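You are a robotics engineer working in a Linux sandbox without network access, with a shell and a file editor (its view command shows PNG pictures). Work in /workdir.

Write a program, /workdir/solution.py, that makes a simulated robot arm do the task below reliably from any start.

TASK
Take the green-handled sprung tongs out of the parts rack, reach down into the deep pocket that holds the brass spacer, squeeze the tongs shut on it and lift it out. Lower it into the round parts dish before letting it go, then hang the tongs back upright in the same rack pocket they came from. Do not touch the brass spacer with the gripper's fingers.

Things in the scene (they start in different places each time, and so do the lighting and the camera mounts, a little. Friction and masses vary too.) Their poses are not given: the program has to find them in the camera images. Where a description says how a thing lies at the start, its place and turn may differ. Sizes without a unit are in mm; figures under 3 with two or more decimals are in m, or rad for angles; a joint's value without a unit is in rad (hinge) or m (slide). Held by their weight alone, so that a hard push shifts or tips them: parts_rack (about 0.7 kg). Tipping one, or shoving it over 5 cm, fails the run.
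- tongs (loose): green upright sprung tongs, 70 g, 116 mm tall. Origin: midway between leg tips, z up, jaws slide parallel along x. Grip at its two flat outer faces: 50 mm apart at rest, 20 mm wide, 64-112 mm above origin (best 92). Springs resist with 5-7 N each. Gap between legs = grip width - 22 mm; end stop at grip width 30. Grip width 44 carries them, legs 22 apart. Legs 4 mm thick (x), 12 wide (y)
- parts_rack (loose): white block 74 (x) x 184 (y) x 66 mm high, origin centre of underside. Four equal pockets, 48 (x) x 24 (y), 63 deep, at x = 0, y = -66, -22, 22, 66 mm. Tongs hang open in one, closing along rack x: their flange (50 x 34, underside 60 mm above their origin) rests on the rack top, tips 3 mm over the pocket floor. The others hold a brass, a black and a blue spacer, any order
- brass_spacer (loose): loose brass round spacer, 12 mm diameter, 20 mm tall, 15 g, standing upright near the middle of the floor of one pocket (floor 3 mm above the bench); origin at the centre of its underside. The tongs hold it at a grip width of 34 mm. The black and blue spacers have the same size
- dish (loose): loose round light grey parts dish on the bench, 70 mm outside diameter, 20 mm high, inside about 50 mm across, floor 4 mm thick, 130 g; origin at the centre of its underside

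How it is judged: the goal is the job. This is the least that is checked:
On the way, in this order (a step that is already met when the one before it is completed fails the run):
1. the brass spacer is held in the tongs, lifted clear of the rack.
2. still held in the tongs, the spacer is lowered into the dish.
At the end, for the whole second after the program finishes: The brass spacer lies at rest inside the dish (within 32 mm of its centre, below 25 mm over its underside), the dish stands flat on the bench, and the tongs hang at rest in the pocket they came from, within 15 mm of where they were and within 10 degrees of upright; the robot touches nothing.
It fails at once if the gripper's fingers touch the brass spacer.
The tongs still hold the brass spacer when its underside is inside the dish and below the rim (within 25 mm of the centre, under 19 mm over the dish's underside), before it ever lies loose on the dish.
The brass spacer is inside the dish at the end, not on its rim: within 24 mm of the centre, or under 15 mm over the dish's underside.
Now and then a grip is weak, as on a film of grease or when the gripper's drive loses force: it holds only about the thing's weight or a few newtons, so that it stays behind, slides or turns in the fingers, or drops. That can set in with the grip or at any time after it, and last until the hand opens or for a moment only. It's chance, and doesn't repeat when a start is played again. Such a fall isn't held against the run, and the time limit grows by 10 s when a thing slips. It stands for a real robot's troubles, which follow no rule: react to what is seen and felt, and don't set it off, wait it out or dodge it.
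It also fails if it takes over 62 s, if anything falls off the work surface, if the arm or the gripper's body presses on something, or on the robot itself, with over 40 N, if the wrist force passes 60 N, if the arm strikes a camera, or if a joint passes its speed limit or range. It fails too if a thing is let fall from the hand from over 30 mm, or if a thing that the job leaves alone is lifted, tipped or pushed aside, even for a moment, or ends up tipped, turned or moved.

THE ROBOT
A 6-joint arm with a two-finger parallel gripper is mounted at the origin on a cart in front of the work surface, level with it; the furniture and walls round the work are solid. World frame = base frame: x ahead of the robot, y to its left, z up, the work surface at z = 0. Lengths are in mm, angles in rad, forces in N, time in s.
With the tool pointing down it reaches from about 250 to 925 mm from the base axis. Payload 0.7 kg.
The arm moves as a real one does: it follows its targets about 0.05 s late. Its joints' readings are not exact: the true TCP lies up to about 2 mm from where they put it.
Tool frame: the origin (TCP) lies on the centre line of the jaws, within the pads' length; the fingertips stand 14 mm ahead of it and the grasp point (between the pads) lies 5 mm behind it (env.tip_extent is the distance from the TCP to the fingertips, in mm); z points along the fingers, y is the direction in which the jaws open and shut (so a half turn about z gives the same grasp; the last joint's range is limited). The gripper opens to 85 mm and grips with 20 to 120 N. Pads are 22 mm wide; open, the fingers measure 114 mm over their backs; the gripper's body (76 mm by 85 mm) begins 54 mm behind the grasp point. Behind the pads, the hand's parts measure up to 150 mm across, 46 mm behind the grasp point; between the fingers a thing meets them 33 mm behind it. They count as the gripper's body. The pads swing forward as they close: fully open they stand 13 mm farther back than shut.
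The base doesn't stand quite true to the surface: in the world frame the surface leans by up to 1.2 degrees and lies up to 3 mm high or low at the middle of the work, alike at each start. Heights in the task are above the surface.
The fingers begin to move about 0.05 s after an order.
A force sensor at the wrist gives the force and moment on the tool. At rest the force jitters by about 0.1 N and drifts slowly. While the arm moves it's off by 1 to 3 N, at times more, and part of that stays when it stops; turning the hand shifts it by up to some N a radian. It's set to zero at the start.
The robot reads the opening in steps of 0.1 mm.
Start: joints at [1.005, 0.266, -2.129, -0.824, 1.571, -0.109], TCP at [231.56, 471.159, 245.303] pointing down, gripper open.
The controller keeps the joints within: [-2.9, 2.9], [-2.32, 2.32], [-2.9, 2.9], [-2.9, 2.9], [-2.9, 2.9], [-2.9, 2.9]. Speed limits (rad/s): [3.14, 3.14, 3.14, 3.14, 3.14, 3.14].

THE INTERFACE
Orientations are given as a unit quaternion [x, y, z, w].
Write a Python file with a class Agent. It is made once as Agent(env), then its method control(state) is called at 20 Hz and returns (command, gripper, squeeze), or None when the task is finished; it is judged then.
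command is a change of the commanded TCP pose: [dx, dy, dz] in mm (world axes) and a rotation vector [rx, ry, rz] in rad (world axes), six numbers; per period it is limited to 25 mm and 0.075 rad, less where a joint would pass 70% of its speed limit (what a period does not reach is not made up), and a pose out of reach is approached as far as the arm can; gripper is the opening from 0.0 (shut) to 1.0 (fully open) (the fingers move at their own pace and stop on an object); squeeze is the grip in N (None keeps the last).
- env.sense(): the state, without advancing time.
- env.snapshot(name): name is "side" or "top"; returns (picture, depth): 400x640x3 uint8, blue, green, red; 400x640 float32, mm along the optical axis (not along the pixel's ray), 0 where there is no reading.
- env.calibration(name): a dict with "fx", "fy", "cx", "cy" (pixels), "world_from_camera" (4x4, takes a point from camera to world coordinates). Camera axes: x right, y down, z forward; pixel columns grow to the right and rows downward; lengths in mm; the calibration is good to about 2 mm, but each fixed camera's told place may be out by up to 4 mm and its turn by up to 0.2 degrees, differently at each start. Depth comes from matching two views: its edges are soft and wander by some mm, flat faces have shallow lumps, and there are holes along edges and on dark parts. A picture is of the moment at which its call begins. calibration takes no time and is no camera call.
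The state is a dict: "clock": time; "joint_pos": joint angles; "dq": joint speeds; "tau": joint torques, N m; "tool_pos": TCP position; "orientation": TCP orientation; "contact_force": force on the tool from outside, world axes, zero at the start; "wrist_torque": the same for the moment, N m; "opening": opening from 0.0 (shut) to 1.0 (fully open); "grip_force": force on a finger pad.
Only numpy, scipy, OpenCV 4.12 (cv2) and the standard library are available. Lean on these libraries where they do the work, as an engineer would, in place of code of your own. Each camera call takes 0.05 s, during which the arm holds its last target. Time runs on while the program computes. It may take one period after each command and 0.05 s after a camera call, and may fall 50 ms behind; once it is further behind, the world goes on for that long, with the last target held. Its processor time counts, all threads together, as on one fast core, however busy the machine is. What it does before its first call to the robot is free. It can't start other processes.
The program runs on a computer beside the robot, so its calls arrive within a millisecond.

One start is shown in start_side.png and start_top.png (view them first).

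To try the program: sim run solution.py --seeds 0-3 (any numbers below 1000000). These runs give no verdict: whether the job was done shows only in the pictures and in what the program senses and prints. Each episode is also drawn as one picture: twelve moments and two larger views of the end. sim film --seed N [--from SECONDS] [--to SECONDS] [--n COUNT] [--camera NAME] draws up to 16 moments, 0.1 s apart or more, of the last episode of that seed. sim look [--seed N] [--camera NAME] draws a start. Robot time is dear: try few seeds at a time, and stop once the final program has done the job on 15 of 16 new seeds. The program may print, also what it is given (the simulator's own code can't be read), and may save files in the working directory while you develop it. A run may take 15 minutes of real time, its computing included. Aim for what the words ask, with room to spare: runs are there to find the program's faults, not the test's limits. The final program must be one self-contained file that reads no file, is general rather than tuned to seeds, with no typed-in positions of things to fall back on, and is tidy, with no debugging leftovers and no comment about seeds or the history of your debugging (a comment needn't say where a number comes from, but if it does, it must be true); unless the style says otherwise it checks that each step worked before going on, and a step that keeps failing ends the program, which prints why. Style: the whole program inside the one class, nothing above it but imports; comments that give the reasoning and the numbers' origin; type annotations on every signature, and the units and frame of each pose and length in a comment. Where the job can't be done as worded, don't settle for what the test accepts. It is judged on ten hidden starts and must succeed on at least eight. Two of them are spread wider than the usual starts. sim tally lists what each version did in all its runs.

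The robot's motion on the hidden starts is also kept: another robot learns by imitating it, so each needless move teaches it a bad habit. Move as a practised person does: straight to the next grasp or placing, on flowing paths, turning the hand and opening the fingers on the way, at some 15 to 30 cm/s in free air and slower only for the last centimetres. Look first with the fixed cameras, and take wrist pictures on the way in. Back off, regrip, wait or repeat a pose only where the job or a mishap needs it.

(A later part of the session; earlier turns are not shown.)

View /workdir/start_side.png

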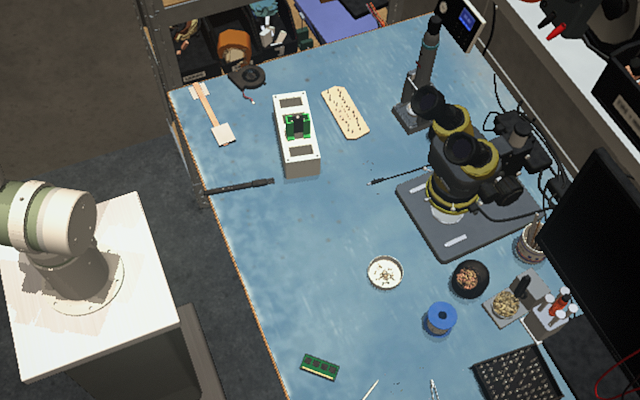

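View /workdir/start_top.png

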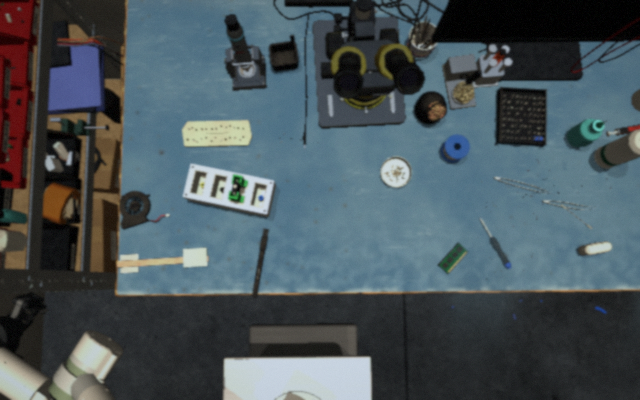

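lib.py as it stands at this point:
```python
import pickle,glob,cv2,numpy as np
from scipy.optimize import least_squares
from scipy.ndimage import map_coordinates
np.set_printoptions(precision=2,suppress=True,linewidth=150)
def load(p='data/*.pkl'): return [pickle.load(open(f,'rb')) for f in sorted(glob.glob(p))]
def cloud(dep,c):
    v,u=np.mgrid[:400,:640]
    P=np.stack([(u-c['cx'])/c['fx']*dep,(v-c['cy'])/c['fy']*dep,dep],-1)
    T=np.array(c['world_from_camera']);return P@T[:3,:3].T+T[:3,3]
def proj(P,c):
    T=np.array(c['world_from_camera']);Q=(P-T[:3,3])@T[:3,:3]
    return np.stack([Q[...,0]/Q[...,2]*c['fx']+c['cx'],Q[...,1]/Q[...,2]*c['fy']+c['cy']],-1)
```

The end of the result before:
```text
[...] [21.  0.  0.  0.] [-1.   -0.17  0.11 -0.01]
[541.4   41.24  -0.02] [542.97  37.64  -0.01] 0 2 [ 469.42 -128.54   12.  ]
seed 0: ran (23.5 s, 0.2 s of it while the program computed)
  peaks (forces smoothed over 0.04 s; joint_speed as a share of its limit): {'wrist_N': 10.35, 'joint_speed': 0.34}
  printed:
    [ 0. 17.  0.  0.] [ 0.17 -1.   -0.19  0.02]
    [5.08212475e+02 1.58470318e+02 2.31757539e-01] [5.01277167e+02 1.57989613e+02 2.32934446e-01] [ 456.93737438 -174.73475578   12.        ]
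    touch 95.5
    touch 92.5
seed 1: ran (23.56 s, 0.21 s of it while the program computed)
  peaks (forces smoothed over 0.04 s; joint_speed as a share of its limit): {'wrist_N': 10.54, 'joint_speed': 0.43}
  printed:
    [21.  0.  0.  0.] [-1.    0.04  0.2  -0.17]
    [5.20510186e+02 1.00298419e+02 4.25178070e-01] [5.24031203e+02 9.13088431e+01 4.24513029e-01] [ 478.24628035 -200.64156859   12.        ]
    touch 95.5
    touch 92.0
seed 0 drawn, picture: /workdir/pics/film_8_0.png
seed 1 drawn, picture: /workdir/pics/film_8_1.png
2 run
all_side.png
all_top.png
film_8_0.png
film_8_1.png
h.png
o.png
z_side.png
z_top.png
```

View /workdir/pics/film_8_0.png

```bash
cd /workdir; cat > v2.py <<'E'
from lib import *
import sys
for k,d in enumerate(load('log/e1*.pkl')):
    o=d['o'];B=o['B'];T=[]
    for tag,st,S in d['snaps'][1:]:
        p=B[:3,:3].T@(st['tool_pos']-B[:3,3]);u,v=proj(p-[0,0,30],o['C']['side']).astype(int)
        im=cv2.resize(S['side'][0][v-45:v+45,u-35:u+35],None,fx=6,fy=6,interpolation=cv2.INTER_CUBIC);cv2.putText(im,tag,(5,20),0,.8,(0,0,255),2);T.append(im)
    cv2.imwrite('pics/s%d.png'%k,np.vstack([np.hstack(T[:5]),np.hstack(T[5:10])]))
    if k==0:
      cv2.imwrite('pics/tp.png',np.vstack([np.hstack([d['snaps'][i][2][n][0] for n in('top','side')]) for i in(2,6,7)]))
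      for i,l in enumerate(d['log']):
        if l['tag'] in('grip','sq','touch','rel','touched') or i%3==0: print('%.2f'%l['clock'],l['tag'],l['tool_pos'],l['contact_force'],l['wrist_torque'],'%.1f %.1f'%(l['opening']*85,l['grip_force']))
E
python3 v2.py
```

View /workdir/pics/s0.png

View /workdir/pics/s1.png

View /workdir/pics/tp.png

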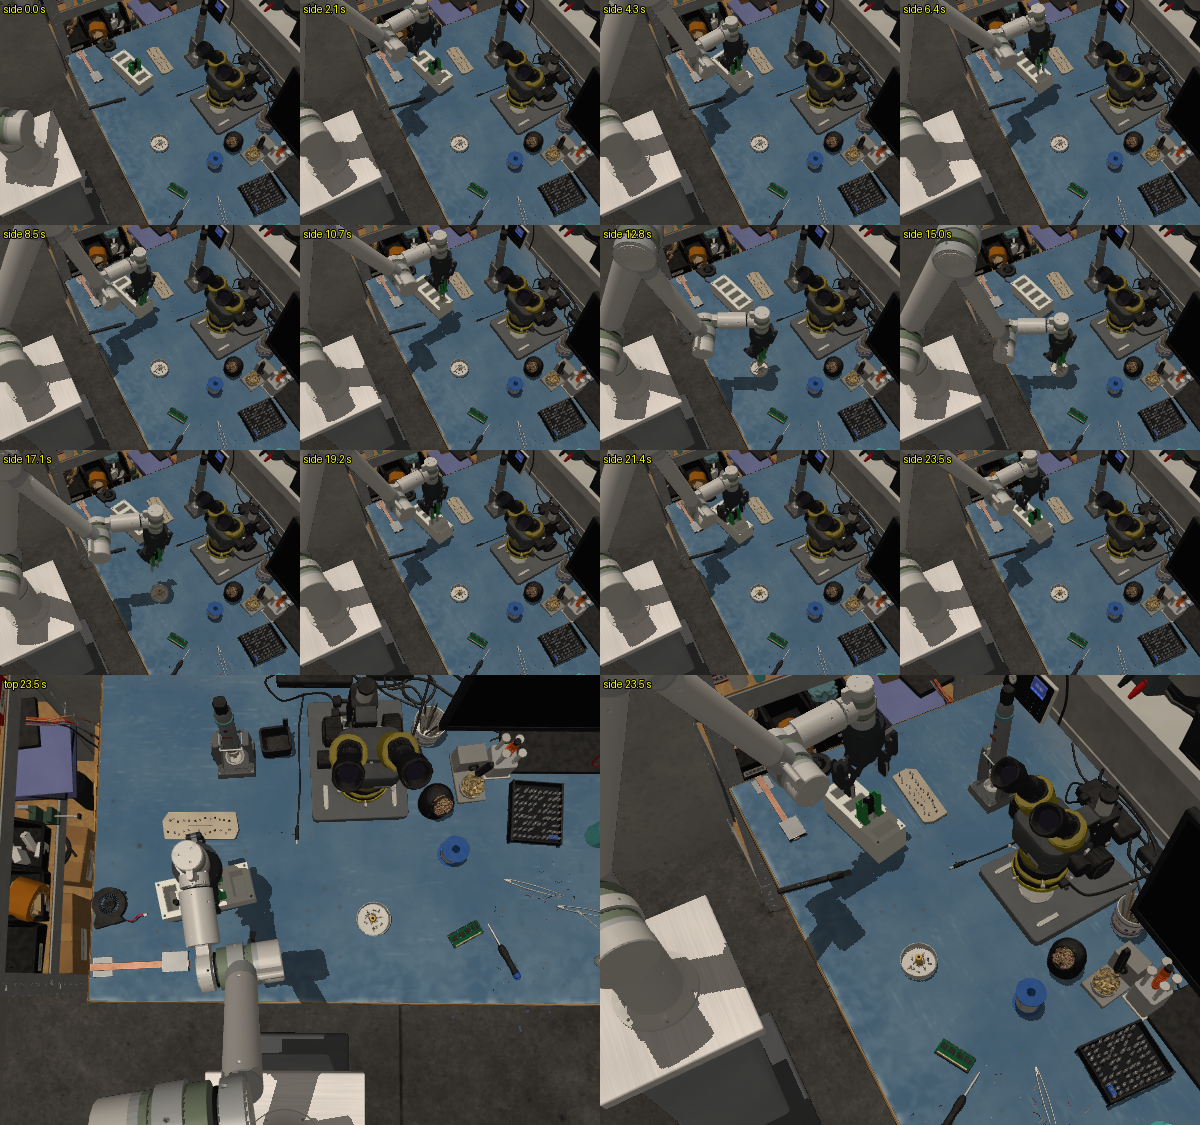

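```text
0.00  [231.42 470.92 244.81] [0. 0. 0.] [-0. -0.  0.] 84.9 0.0
0.37 appr [232.47 470.46 244.87] [-0.89  1.6   0.49] [0.05 0.03 0.01] 74.3 0.0
0.52 appr [241.22 461.03 242.94] [-0.42  0.7  -0.78] [ 0.02  0.03 -0.01] 74.1 0.0
0.67 appr [255.85 443.76 238.64] [-0.64  1.1   0.76] [0.01 0.03 0.  ] 74.1 0.0
0.82 appr [275.34 420.73 232.88] [-2.73  0.23  0.89] [ 0.02  0.02 -0.  ] 74.1 0.0
0.97 appr [298.68 393.12 226.1 ] [-2.29 -0.78 -1.6 ] [ 0.02  0.02 -0.01] 74.1 0.0
1.12 appr [325.07 362.28 220.83] [-1.73  1.21  0.13] [0.01 0.03 0.  ] 74.1 0.0
1.27 appr [353.22 329.23 213.49] [-1.52  0.52 -0.06] [-0.    0.03  0.01] 74.1 0.0
1.42 appr [381.97 295.27 204.91] [-1.6   0.15 -1.87] [0.   0.03 0.  ] 74.1 0.0
1.57 appr [409.67 261.38 195.92] [-1.78  0.3   0.19] [0.01 0.02 0.  ] 74.1 0.0
1.72 appr [433.68 228.47 185.81] [-0.28  1.97 -0.51] [-0.    0.03 -0.  ] 74.1 0.0
1.87 appr [458.02 199.86 178.62] [-0.06 -0.46 -0.04] [-0.    0.03 -0.  ] 74.1 0.0
2.02 appr [478.7  175.39 172.42] [-0.94 -0.47  0.02] [-0.01  0.03  0.  ] 74.1 0.0
2.17 appr [494.76 156.41 167.59] [-1.62 -0.22 -0.81] [-0.01  0.02  0.  ] 74.1 0.0
2.32 appr [505.21 144.1  164.44] [-1.47  0.76  1.18] [-0.02  0.03 -0.  ] 74.1 0.0
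2.47 down [509.69 139.61 162.6 ] [-1.15 -0.07 -0.02] [-0.01  0.02 -0.  ] 74.1 0.0
2.62 down [512.21 139.99 158.66] [-1.37 -0.23  0.12] [0.   0.05 0.  ] 74.1 0.0
2.77 down [512.69 140.   144.95] [-0.25  1.38 -1.14] [0.   0.05 0.01] 74.1 0.0
2.92 down [512.24 139.93 127.31] [-0.01 -0.08 -0.3 ] [ 0.01  0.04 -0.  ] 74.1 0.0
3.07 down [512.07 139.45 110.05] [-1.04  0.57 -0.01] [-0.    0.03  0.  ] 74.1 0.0
3.22 down [511.35 139.    96.48] [-1.61 -1.03  0.18] [-0.    0.05  0.01] 74.1 0.0
3.37  [510.5  138.56  90.89] [-1.56 -0.47 -0.38] [0.   0.05 0.  ] 74.1 0.0
3.52  [510.35 138.45  90.85] [-1.51  0.03 -0.13] [ 0.01  0.05 -0.  ] 74.1 0.0
3.67 grip [510.16 138.37  90.75] [-1.52 -0.09 -0.18] [0.   0.05 0.  ] 74.1 0.0
3.72 grip [510.15 138.35  90.75] [-1.56  0.04 -0.19] [0.   0.04 0.  ] 68.3 0.0
3.77 grip [510.1  138.34  90.7 ] [-1.52 -0.06 -0.1 ] [ 0.01  0.05 -0.  ] 61.2 0.0
3.82 grip [510.08 138.33  90.73] [-1.39  0.03 -0.08] [ 0.    0.05 -0.  ] 53.8 0.0
3.87 grip [510.57 138.42  91.18] [ 0.26  0.46 10.4 ] [ 0.03 -0.07 -0.  ] 46.4 6.4
3.92 grip [510.93 138.49  91.49] [-1.76  0.06  9.34] [-0.02  0.2  -0.  ] 44.2 6.7
3.97 grip [510.92 138.5   91.5 ] [-2.18 -0.05 10.25] [-0.03  0.25 -0.  ] 44.1 7.0
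4.02 grip [510.94 138.5   91.52] [-2.11  0.08 10.17] [-0.01  0.21 -0.  ] 44.1 6.8
4.07 grip [510.92 138.48  91.49] [-1.94  0.1  10.39] [-0.02  0.21 -0.01] 44.1 6.8
4.12 grip [510.93 138.46  91.49] [-1.93 -0.05 10.18] [-0.01  0.21 -0.  ] 44.1 6.8
4.17 grip [510.94 138.48  91.52] [-2.09 -0.   10.18] [-0.02  0.2  -0.01] 44.1 6.8
4.22 grip [510.95 138.49  91.5 ] [-1.8   0.09 10.3 ] [-0.01  0.21 -0.  ] 44.1 6.8
4.27 grip [510.94 138.47  91.53] [-1.97  0.07 10.2 ] [-0.01  0.22 -0.  ] 44.1 6.8
4.32 grip [510.93 138.48  91.52] [-1.92  0.16 10.18] [-0.02  0.21  0.  ] 44.1 6.8
4.37 grip [510.92 138.46  91.49] [-1.92  0.1  10.17] [-0.02  0.21  0.  ] 44.1 6.8
4.42 grip [510.93 138.48  91.52] [-1.88  0.15 10.23] [-0.01  0.21  0.  ] 44.1 6.8
4.62 lift [510.59 138.41  91.62] [-1.21 -0.22 -1.03] [ 0.01  0.02 -0.  ] 44.1 5.6
4.77 lift [507.84 137.97  98.87] [-2.14 -1.45 -1.13] [0.   0.02 0.  ] 44.1 5.6
4.92 lift [507.1  137.86 116.32] [-0.77 -0.16 -0.64] [ 0.01  0.03 -0.01] 44.1 5.6
5.07 lift [507.53 137.92 136.53] [-0.91 -1.05 -2.34] [ 0.01  0.04 -0.  ] 44.1 5.6
5.22 lift [507.88 137.98 155.11] [-0.26 -1.23 -0.35] [0.   0.03 0.  ] 44.1 5.6
5.37 lift [508.8  138.12 168.07] [-1.58 -0.06 -0.15] [0.01 0.04 0.  ] 44.1 5.6
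5.52  [509.91 138.29 171.53] [-1.48 -0.4  -0.6 ] [-0.    0.04  0.  ] 44.1 5.6
5.77 over [510.51 138.39 171.94] [-1.14 -0.35 -0.93] [-0.    0.03  0.  ] 44.1 5.6
5.92 over [510.94 137.   171.97] [-1.02 -0.09 -0.32] [0.03 0.04 0.01] 44.1 5.6
6.07 over [513.48 127.21 171.98] [-1.39  0.93 -0.33] [0.02 0.03 0.  ] 44.1 5.6
6.22 over [516.53 114.21 171.99] [-1.43 -1.76 -0.26] [-0.    0.03  0.  ] 44.1 5.6
6.37 over [518.9  102.88 171.98] [-1.56 -0.65 -0.92] [-0.01  0.02 -0.  ] 44.1 5.6
6.52 over [520.66  96.67 172.36] [-1.86 -0.85 -0.86] [-0.03  0.03 -0.  ] 44.1 5.6
6.67  [520.68  96.2  172.28] [-1.38 -0.06 -0.82] [ 0.01  0.05 -0.  ] 44.1 5.6
6.92 in [520.69  96.19 172.27] [-1.49 -0.03 -0.8 ] [ 0.01  0.04 -0.  ] 44.1 5.6
7.07 in [522.15  96.33 170.41] [-1.74 -0.18 -0.2 ] [ 0.    0.05 -0.01] 44.1 5.6
7.22 in [522.75  96.37 163.01] [-1.49  0.72 -0.82] [ 0.01  0.04 -0.  ] 44.1 5.6
7.37 in [521.42  96.25 152.08] [-0.91  0.05 -0.43] [-0.    0.04 -0.01] 44.1 5.6
7.52 in [520.87  96.24 140.51] [-1.01  0.1  -0.68] [0.   0.03 0.  ] 44.1 5.6
7.67 in [520.57  96.21 128.62] [-1.96  0.16 -1.54] [ 0.01  0.03 -0.  ] 44.1 5.6
7.82 in [520.39  96.18 117.21] [-0.96  0.57 -1.02] [-0.01  0.04  0.  ] 44.1 5.6
7.97 in [520.27  96.18 107.14] [-1.48 -0.06 -0.59] [0.   0.04 0.  ] 44.1 5.6
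8.12 in [520.19  96.18  99.31] [-1.59  0.24 -0.51] [0.01 0.04 0.  ] 44.1 5.6
8.27 in [520.13  96.13  94.64] [-1.28 -0.11 -0.88] [0.   0.05 0.  ] 44.1 5.6
8.37 sq [520.12  96.12  93.74] [-1.51 -0.43 -0.67] [-0.01  0.04  0.01] 44.1 5.6
8.42 sq [520.18  96.12  93.79] [-1.56  0.06 -0.59] [0.02 0.05 0.  ] 38.3 6.4
8.47 sq [520.26  95.91  93.84] [-3.44 -0.25  5.93] [ 0.02  0.4  -0.  ] 31.1 26.3
8.52 sq [520.46  95.78  93.98] [-1.42  0.    0.35] [ 0.02  0.03 -0.  ] 30.5 30.0
8.57 sq [520.46  95.69  93.97] [-1.26  0.36  0.84] [ 0.09  0.06 -0.  ] 30.5 30.1
8.62 sq [520.48  95.6   93.96] [-1.46 -0.17  0.72] [ 0.06  0.07 -0.  ] 30.5 30.1
8.67 sq [520.48  95.58  93.94] [-1.44  0.04  0.73] [ 0.06  0.06 -0.  ] 30.5 30.1
8.72 sq [520.5   95.56  93.96] [-1.39  0.13  0.93] [0.06 0.06 0.  ] 30.5 30.1
8.77 sq [520.48  95.55  93.94] [-1.35  0.2   0.76] [0.07 0.06 0.  ] 30.5 30.1
8.82 sq [520.53  95.52  94.  ] [-1.54  0.3   0.7 ] [0.07 0.07 0.  ] 30.5 30.1
8.87 sq [520.49  95.54  93.94] [-1.45  0.25  0.76] [0.07 0.06 0.  ] 30.5 30.1
8.92 sq [520.51  95.55  93.96] [-1.47  0.11  0.81] [0.05 0.06 0.  ] 30.5 30.1
8.97 sq [520.51  95.55  94.  ] [-1.47  0.1   0.86] [0.06 0.06 0.  ] 30.5 30.1
9.02 sq [520.49  95.53  93.97] [-1.37  0.18  0.87] [ 0.06  0.06 -0.  ] 30.5 30.1
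9.07 sq [520.52  95.52  93.98] [-1.41  0.08  0.73] [0.05 0.06 0.  ] 30.5 30.1
9.12 sq [520.5   95.53  93.95] [-1.42  0.05  0.73] [ 0.05  0.06 -0.  ] 30.5 30.1
9.27 lift2 [520.51  95.53  93.97] [-1.14  0.14  1.08] [0.06 0.03 0.  ] 30.5 30.1
9.42 lift2 [517.95  95.33  96.73] [-1.39 -0.36 -1.16] [-0.01  0.04  0.  ] 30.5 30.0
9.57 lift2 [516.65  95.22 112.52] [-0.8  -0.67 -1.08] [0.01 0.04 0.  ] 30.5 30.0
9.72 lift2 [517.14  95.26 133.15] [-2.33 -0.44 -1.9 ] [0.   0.03 0.  ] 30.5 30.0
9.87 lift2 [517.53  95.29 153.47] [-1.84 -0.25 -0.97] [0.01 0.03 0.  ] 30.5 30.0
10.02 lift2 [517.99  95.34 169.24] [-2.03  0.83 -1.92] [0.   0.06 0.  ] 30.5 30.0
10.17  [519.65  95.44 176.67] [-1.28  0.57 -0.51] [0.   0.02 0.  ] 30.5 30.0
10.32  [520.01  95.49 176.9 ] [-1.15 -0.37 -1.  ] [0.01 0.04 0.  ] 30.5 30.0
10.57 carry [520.49  95.17 177.19] [-1.25  0.29 -0.83] [ 0.05  0.04 -0.01] 30.5 30.0
10.72 carry [518.56  84.23 177.46] [-0.98 -0.25  0.9 ] [0.04 0.04 0.  ] 30.5 30.0
10.87 carry [512.96  63.   177.59] [-2.62 -0.97 -1.13] [ 0.02  0.04 -0.  ] 30.5 30.0
11.02 carry [506.74  36.24 178.11] [-0.59 -0.63 -0.25] [ 0.02  0.03 -0.  ] 30.5 30.0
11.17 carry [499.61   5.68 178.61] [-3.18  1.05 -1.69] [ 0.01  0.04 -0.  ] 30.5 30.0
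11.32 carry [491.88 -27.31 179.12] [-2.37 -1.25 -0.59] [-0.    0.03  0.  ] 30.5 30.0
11.47 carry [483.98 -60.89 179.66] [-1.34 -0.85 -3.15] [ 0.    0.05 -0.  ] 30.5 30.0
11.62 carry [476.42 -93.22 180.16] [-2.21 -1.24 -0.49] [-0.01  0.04 -0.  ] 30.5 30.0
11.77 carry [ 469.44 -122.35  180.53] [-1.63 -1.48 -0.54] [-0.01  0.04  0.  ] 30.5 30.0
11.92 carry [ 462.62 -145.99  180.51] [ 0.14 -0.71  0.03] [-0.01  0.04 -0.01] 30.5 30.0
12.07 carry [ 458.15 -162.9   181.26] [-1.07 -0.46 -1.27] [-0.03  0.04 -0.  ] 30.5 30.0
12.22 carry [ 457.24 -171.57  182.53] [-1.38 -0.73 -0.71] [-0.03  0.05 -0.  ] 30.5 30.0
12.37 lower [ 458.13 -172.65  180.17] [-1.68  0.75 -1.16] [ 0.02  0.08 -0.  ] 30.5 30.0
12.52 lower [ 460.11 -173.66  167.36] [-1.59  1.44 -0.92] [ 0.01  0.04 -0.  ] 30.5 30.0
12.67 lower [ 459.91 -173.56  147.78] [-2.31 -0.67 -1.28] [-0.    0.04  0.  ] 30.5 30.0
12.82 lower [ 459.76 -173.49  128.36] [-1.87 -0.58 -1.51] [0.01 0.04 0.01] 30.5 30.0
12.97 lower [ 459.36 -173.29  114.47] [-0.59 -0.49 -0.41] [-0.01  0.03  0.01] 30.5 30.0
13.12  [ 458.28 -172.94  110.78] [-1.2   0.05 -0.74] [0.   0.04 0.  ] 30.5 30.0
13.27  [ 457.77 -173.05  110.63] [-1.4   0.04 -0.91] [-0.01  0.04 -0.  ] 30.5 30.0
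13.47 touch [ 457.43 -172.97  110.51] [-1.58  0.01 -0.85] [-0.    0.05 -0.  ] 30.5 30.0
13.52 touch [ 457.57 -173.04  110.7 ] [-1.65  0.36 -0.72] [ 0.    0.05 -0.  ] 30.5 30.0
13.57 touch [ 457.73 -173.13  110.92] [-1.64  0.1  -0.95] [0.   0.05 0.  ] 30.5 30.0
13.62 touch [ 457.88 -173.21  110.93] [-1.4  -0.02 -0.89] [-0.01  0.04  0.  ] 30.5 30.0
13.67 touch [ 457.88 -173.21  110.49] [-1.21 -0.25 -0.83] [0.   0.05 0.  ] 30.5 30.0
13.72 touch [ 457.8  -173.16  109.79] [-1.54  0.09 -1.06] [-0.    0.04  0.01] 30.5 30.0
13.77 touch [ 457.72 -173.15  109.05] [-1.34 -0.21 -0.42] [-0.    0.04 -0.  ] 30.5 30.0
13.82 touch [ 457.61 -173.11  108.3 ] [-1.41 -0.5  -0.98] [-0.    0.04 -0.  ] 30.5 30.0
13.87 touch [ 457.57 -173.09  107.58] [-1.61 -0.08 -0.64] [ 0.    0.05 -0.  ] 30.5 30.0
13.92 touch [ 457.5  -173.07  106.9 ] [-1.75 -0.27 -0.87] [ 0.    0.05 -0.  ] 30.5 30.0
13.97 touch [ 457.46 -173.04  106.27] [-1.99  0.01 -0.26] [ 0.01  0.06 -0.  ] 30.5 30.0
14.02 touch [ 457.42 -173.03  105.68] [-1.7   0.07 -0.57] [ 0.01  0.04 -0.  ] 30.5 30.0
14.07 touch [ 457.43 -173.06  105.13] [-1.37  0.49 -0.52] [ 0.    0.05 -0.  ] 30.5 30.0
14.12 touch [ 457.42 -173.05  104.61] [-1.3  -0.04 -0.59] [ 0.    0.05 -0.  ] 30.5 30.0
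14.17 touch [ 457.42 -173.06  104.08] [-1.47  0.37 -0.49] [-0.    0.05 -0.01] 30.5 30.0
14.22 touch [ 457.41 -173.07  103.55] [-1.25 -0.1  -0.85] [ 0.    0.05 -0.  ] 30.5 30.0
14.27 touch [ 457.4  -173.06  103.03] [-1.62 -0.39 -0.82] [-0.    0.05  0.  ] 30.5 30.0
14.32 touch [ 457.38 -173.06  102.51] [-1.62  0.07 -0.6 ] [-0.    0.05  0.  ] 30.5 30.0
14.37 touch [ 457.39 -173.06  102.02] [-1.56 -0.03 -0.79] [0.   0.05 0.01] 30.5 30.0
14.42 touch [ 457.41 -173.08  101.53] [-1.16 -0.13 -0.8 ] [-0.01  0.05  0.  ] 30.5 30.0
14.47 touch [ 457.37 -173.08  101.  ] [-1.18 -0.23 -0.58] [0.   0.04 0.01] 30.5 30.0
14.52 touch [ 457.39 -173.09  100.52] [-1.3   0.06 -0.57] [-0.01  0.04 -0.  ] 30.5 30.0
14.57 touch [ 457.38 -173.09  100.01] [-1.36 -0.46 -0.64] [-0.    0.05  0.  ] 30.5 30.0
14.62 touch [ 457.38 -173.1    99.5 ] [-1.4  -0.44 -0.88] [-0.01  0.04  0.  ] 30.5 30.0
14.67 touch [ 457.46 -173.16   99.11] [-2.41 -0.12  3.87] [ 0.06  0.3  -0.01] 30.5 30.4
14.72 touched [ 457.82 -173.34   99.11] [-2.35  0.21  5.41] [ 0.13  0.34 -0.01] 30.5 30.5
14.77 touched [ 457.84 -173.32   99.08] [-2.31  0.53  5.31] [0.14 0.34 0.  ] 30.5 30.5
14.82 touched [ 457.85 -173.34   99.08] [-2.44  0.44  5.25] [ 0.14  0.33 -0.  ] 30.5 30.5
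14.87 touched [ 457.87 -173.37   99.1 ] [-2.48  0.6   5.25] [ 0.14  0.33 -0.  ] 30.5 30.5
14.92 touched [ 457.84 -173.37   99.09] [-2.33  0.41  5.25] [ 0.14  0.33 -0.  ] 30.5 30.5
14.97 touched [ 457.83 -173.34   99.08] [-2.45  0.43  5.36] [ 0.14  0.34 -0.01] 30.5 30.5
15.02 rel [ 457.87 -173.36   99.09] [-2.57  0.45  5.31] [ 0.14  0.33 -0.01] 30.5 30.5
15.07 rel [ 457.71 -173.29   98.9 ] [-1.63  0.13 -0.36] [ 0.01  0.06 -0.  ] 36.5 6.7
15.12 rel [ 457.62 -173.24   98.8 ] [-1.53 -0.21 -0.75] [-0.01  0.05 -0.  ] 43.2 5.7
15.17 rel [ 457.59 -173.25   98.76] [-1.67 -0.12 -0.68] [-0.    0.05  0.  ] 44.0 5.6
15.22 rel [ 457.59 -173.21   98.73] [-1.49 -0.22 -0.76] [-0.    0.05 -0.  ] 44.0 5.6
15.27 rel [ 457.6  -173.23   98.73] [-1.47 -0.29 -0.65] [-0.    0.05  0.  ] 44.0 5.6
15.32 rel [ 457.6  -173.24   98.72] [-1.45 -0.31 -0.65] [-0.01  0.05  0.  ] 44.0 5.6
15.37 rel [ 457.61 -173.23   98.74] [-1.6  -0.13 -0.77] [-0.    0.05 -0.  ] 44.0 5.6
15.42 rel [ 457.61 -173.23   98.74] [-1.75 -0.29 -0.69] [-0.01  0.05  0.  ] 44.0 5.6
15.47 rel [ 457.59 -173.24   98.72] [-1.47 -0.29 -0.71] [-0.01  0.05  0.  ] 44.0 5.6
15.52 rel [ 457.6  -173.24   98.73] [-1.62 -0.38 -0.66] [-0.    0.05  0.  ] 44.0 5.6
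15.57 rel [ 457.57 -173.21   98.71] [-1.29 -0.36 -0.54] [-0.01  0.04 -0.  ] 44.0 5.6
15.62 up [ 457.4  -173.13   98.55] [-0.63 -0.37 -0.19] [-0.    0.03 -0.  ] 44.0 5.6
15.77 up [ 454.69 -171.75  100.25] [-0.74 -0.12 -1.63] [-0.    0.03  0.  ] 44.0 5.6
15.92 up [ 453.32 -171.04  115.7 ] [-0.18  0.49 -2.1 ] [ 0.    0.03 -0.01] 44.0 5.6
16.07 up [ 453.66 -171.21  136.09] [-0.4  -0.75 -0.48] [-0.    0.04  0.  ] 44.0 5.6
16.22 up [ 453.91 -171.32  156.24] [-1.05 -0.71 -0.94] [-0.    0.04  0.  ] 44.0 5.6
16.37 up [ 454.18 -171.46  171.81] [-1.48 -1.45 -0.58] [-0.    0.05 -0.  ] 44.0 5.6
16.62 back [ 456.07 -172.45  179.91] [-1.14 -0.11 -1.01] [ 0.    0.03 -0.  ] 44.0 5.6
16.77 back [ 457.87 -167.73  180.12] [-2.02 -0.68 -0.78] [-0.05  0.05  0.  ] 44.0 5.6
16.92 back [ 462.85 -150.16  181.28] [-1.06 -0.77 -1.64] [-0.04  0.03 -0.  ] 44.0 5.6
17.07 back [ 467.02 -123.31  180.82] [-1.32 -2.18 -0.55] [-0.02  0.05 -0.  ] 44.0 5.6
17.22 back [472.57 -90.85 180.41] [-1.13 -0.85 -1.72] [-0.02  0.04  0.  ] 44.0 5.6
17.37 back [478.07 -54.01 180.35] [-1.11 -0.57 -1.74] [-0.01  0.02  0.01] 44.0 5.6
17.52 back [483.13 -15.04 181.14] [-0.68  2.03 -3.17] [0.   0.05 0.01] 44.0 5.6
17.67 back [489.74  23.52 181.05] [-2.59  1.3  -1.13] [0.01 0.05 0.  ] 44.0 5.6
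17.82 back [495.86  59.86 180.55] [-0.78 -0.82 -0.79] [ 0.02  0.04 -0.  ] 44.0 5.6
17.97 back [501.26  91.86 180.12] [-1.39  1.95  0.62] [0.02 0.04 0.  ] 44.0 5.6
18.12 back [505.6  117.31 179.7 ] [-1.32  0.55 -1.2 ] [ 0.04  0.04 -0.  ] 44.0 5.6
18.27 back [508.98 134.03 178.33] [-1.33 -0.12 -1.25] [0.03 0.03 0.  ] 44.0 5.6
18.52 hang [510.24 139.76 176.74] [-1.31 -0.45 -0.38] [-0.01  0.03  0.01] 44.0 5.6
18.67 hang [511.21 140.05 173.96] [-1.49 -0.42 -1.06] [0.01 0.05 0.  ] 44.0 5.6
18.82 hang [512.44 140.29 165.41] [-1.45  1.84 -0.28] [ 0.    0.05 -0.01] 44.0 5.6
18.97 hang [511.02 140.05 151.38] [-1.38  0.12 -1.41] [-0.    0.04  0.  ] 44.0 5.6
19.12 hang [510.64 140.02 136.5 ] [-2.16 -0.45  0.32] [ 0.01  0.04 -0.  ] 44.0 5.6
19.27 hang [510.45 139.98 121.82] [-2.6  -0.11 -1.21] [-0.    0.03 -0.  ] 44.0 5.6
19.42 hang [510.05 139.91 109.03] [-1.31 -0.01 -1.37] [0.01 0.04 0.  ] 44.0 5.6
19.57 hang [509.81 139.76 100.15] [-0.86 -0.25 -0.99] [ 0.01  0.03 -0.  ] 44.0 5.6
19.72  [509.94 138.97  96.93] [-1.54 -0.02 -0.53] [0.   0.05 0.  ] 44.0 5.6
19.87  [510.07 138.66  96.98] [-1.42 -0.27 -0.57] [0.01 0.04 0.  ] 44.0 5.6
20.02 touch [510.13 138.52  97.  ] [-1.41  0.11 -0.71] [0.   0.05 0.  ] 44.0 5.6
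20.07 touch [510.38 138.52  97.21] [-1.06  0.07 -0.93] [ 0.01  0.05 -0.  ] 44.0 5.6
20.12 touch [510.7  138.55  97.31] [-1.25  0.04 -0.33] [ 0.01  0.04 -0.  ] 44.0 5.6
20.17 touch [510.77 138.55  96.97] [-1.2  -0.19 -0.27] [0.01 0.04 0.  ] 44.0 5.6
20.22 touch [510.53 138.49  96.28] [-1.76 -0.12 -0.42] [0.01 0.05 0.  ] 44.0 5.6
20.27 touch [510.34 138.44  95.56] [-1.25 -0.43 -0.69] [-0.01  0.05 -0.  ] 44.0 5.6
20.32 touch [510.29 138.43  94.88] [-1.04 -0.03 -0.71] [0.01 0.04 0.01] 44.0 5.6
20.37 touch [510.27 138.42  94.26] [-1.44 -0.57 -0.45] [-0.01  0.05  0.  ] 44.0 5.6
20.42 touch [510.25 138.41  93.67] [-1.13 -0.14 -0.69] [-0.    0.04  0.  ] 44.0 5.6
20.47 touch [510.25 138.39  93.09] [-1.32 -0.36 -0.72] [-0.    0.03  0.  ] 44.0 5.6
20.52 touch [510.24 138.39  92.55] [-1.34 -0.33 -0.67] [-0.01  0.03  0.  ] 44.0 5.6
20.57 touch [510.23 138.4   92.01] [-0.96 -0.2  -0.8 ] [0.   0.03 0.  ] 44.0 5.6
20.62 touch [510.29 138.4   91.56] [-2.28 -0.22  3.82] [-0.02  0.26 -0.  ] 44.0 5.1
20.67 rel [510.69 138.44  91.57] [-1.94 -0.1   4.92] [-0.03  0.28  0.  ] 44.0 5.6
20.72 rel [510.52 138.43  91.29] [-1.24 -0.25 -0.79] [ 0.    0.04 -0.  ] 49.9 0.9
20.77 rel [510.5  138.42  91.2 ] [-1.17  0.01 -0.07] [ 0.01  0.03 -0.  ] 57.1 0.0
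20.82 rel [510.48 138.42  91.21] [-0.98 -0.01 -0.06] [ 0.01  0.03 -0.  ] 64.3 0.0
20.87 rel [510.46 138.41  91.17] [-1.09  0.05 -0.11] [0.   0.03 0.  ] 71.4 0.0
20.92 rel [510.47 138.42  91.18] [-1.25  0.08 -0.09] [ 0.01  0.04 -0.  ] 73.9 0.0
20.97 rel [510.49 138.42  91.19] [-1.04 -0.06 -0.16] [ 0.    0.03 -0.  ] 74.1 0.0
21.02 rel [510.5  138.44  91.21] [-1.18  0.07  0.04] [0.   0.04 0.  ] 74.1 0.0
21.07 rel [510.5  138.42  91.2 ] [-1.07  0.01 -0.05] [ 0.    0.04 -0.  ] 74.1 0.0
21.12 rel [510.5  138.44  91.22] [-1.13  0.14 -0.14] [ 0.    0.03 -0.  ] 74.1 0.0
21.17 rel [510.5  138.43  91.21] [-1.11  0.04  0.  ] [0.01 0.03 0.  ] 74.1 0.0
21.22 rel [510.47 138.42  91.18] [-0.92 -0.07  0.04] [ 0.01  0.03 -0.  ] 74.1 0.0
21.37 away [508.61 138.1   90.66] [-1.54 -0.03 -0.59] [0.   0.05 0.  ] 74.1 0.0
21.52 away [506.21 137.73 102.91] [-2.31 -0.25 -0.86] [ 0.01  0.04 -0.  ] 74.1 0.0
21.67 away [506.72 137.8  122.75] [-1.35  1.   -0.77] [0.01 0.02 0.  ] 74.1 0.0
21.82 away [507.22 137.88 142.1 ] [0.1  0.48 0.12] [ 0.01  0.03 -0.  ] 74.1 0.0
21.97 away [508.05 138.03 156.17] [-2.05  0.59  0.59] [0.02 0.05 0.  ] 74.1 0.0
```

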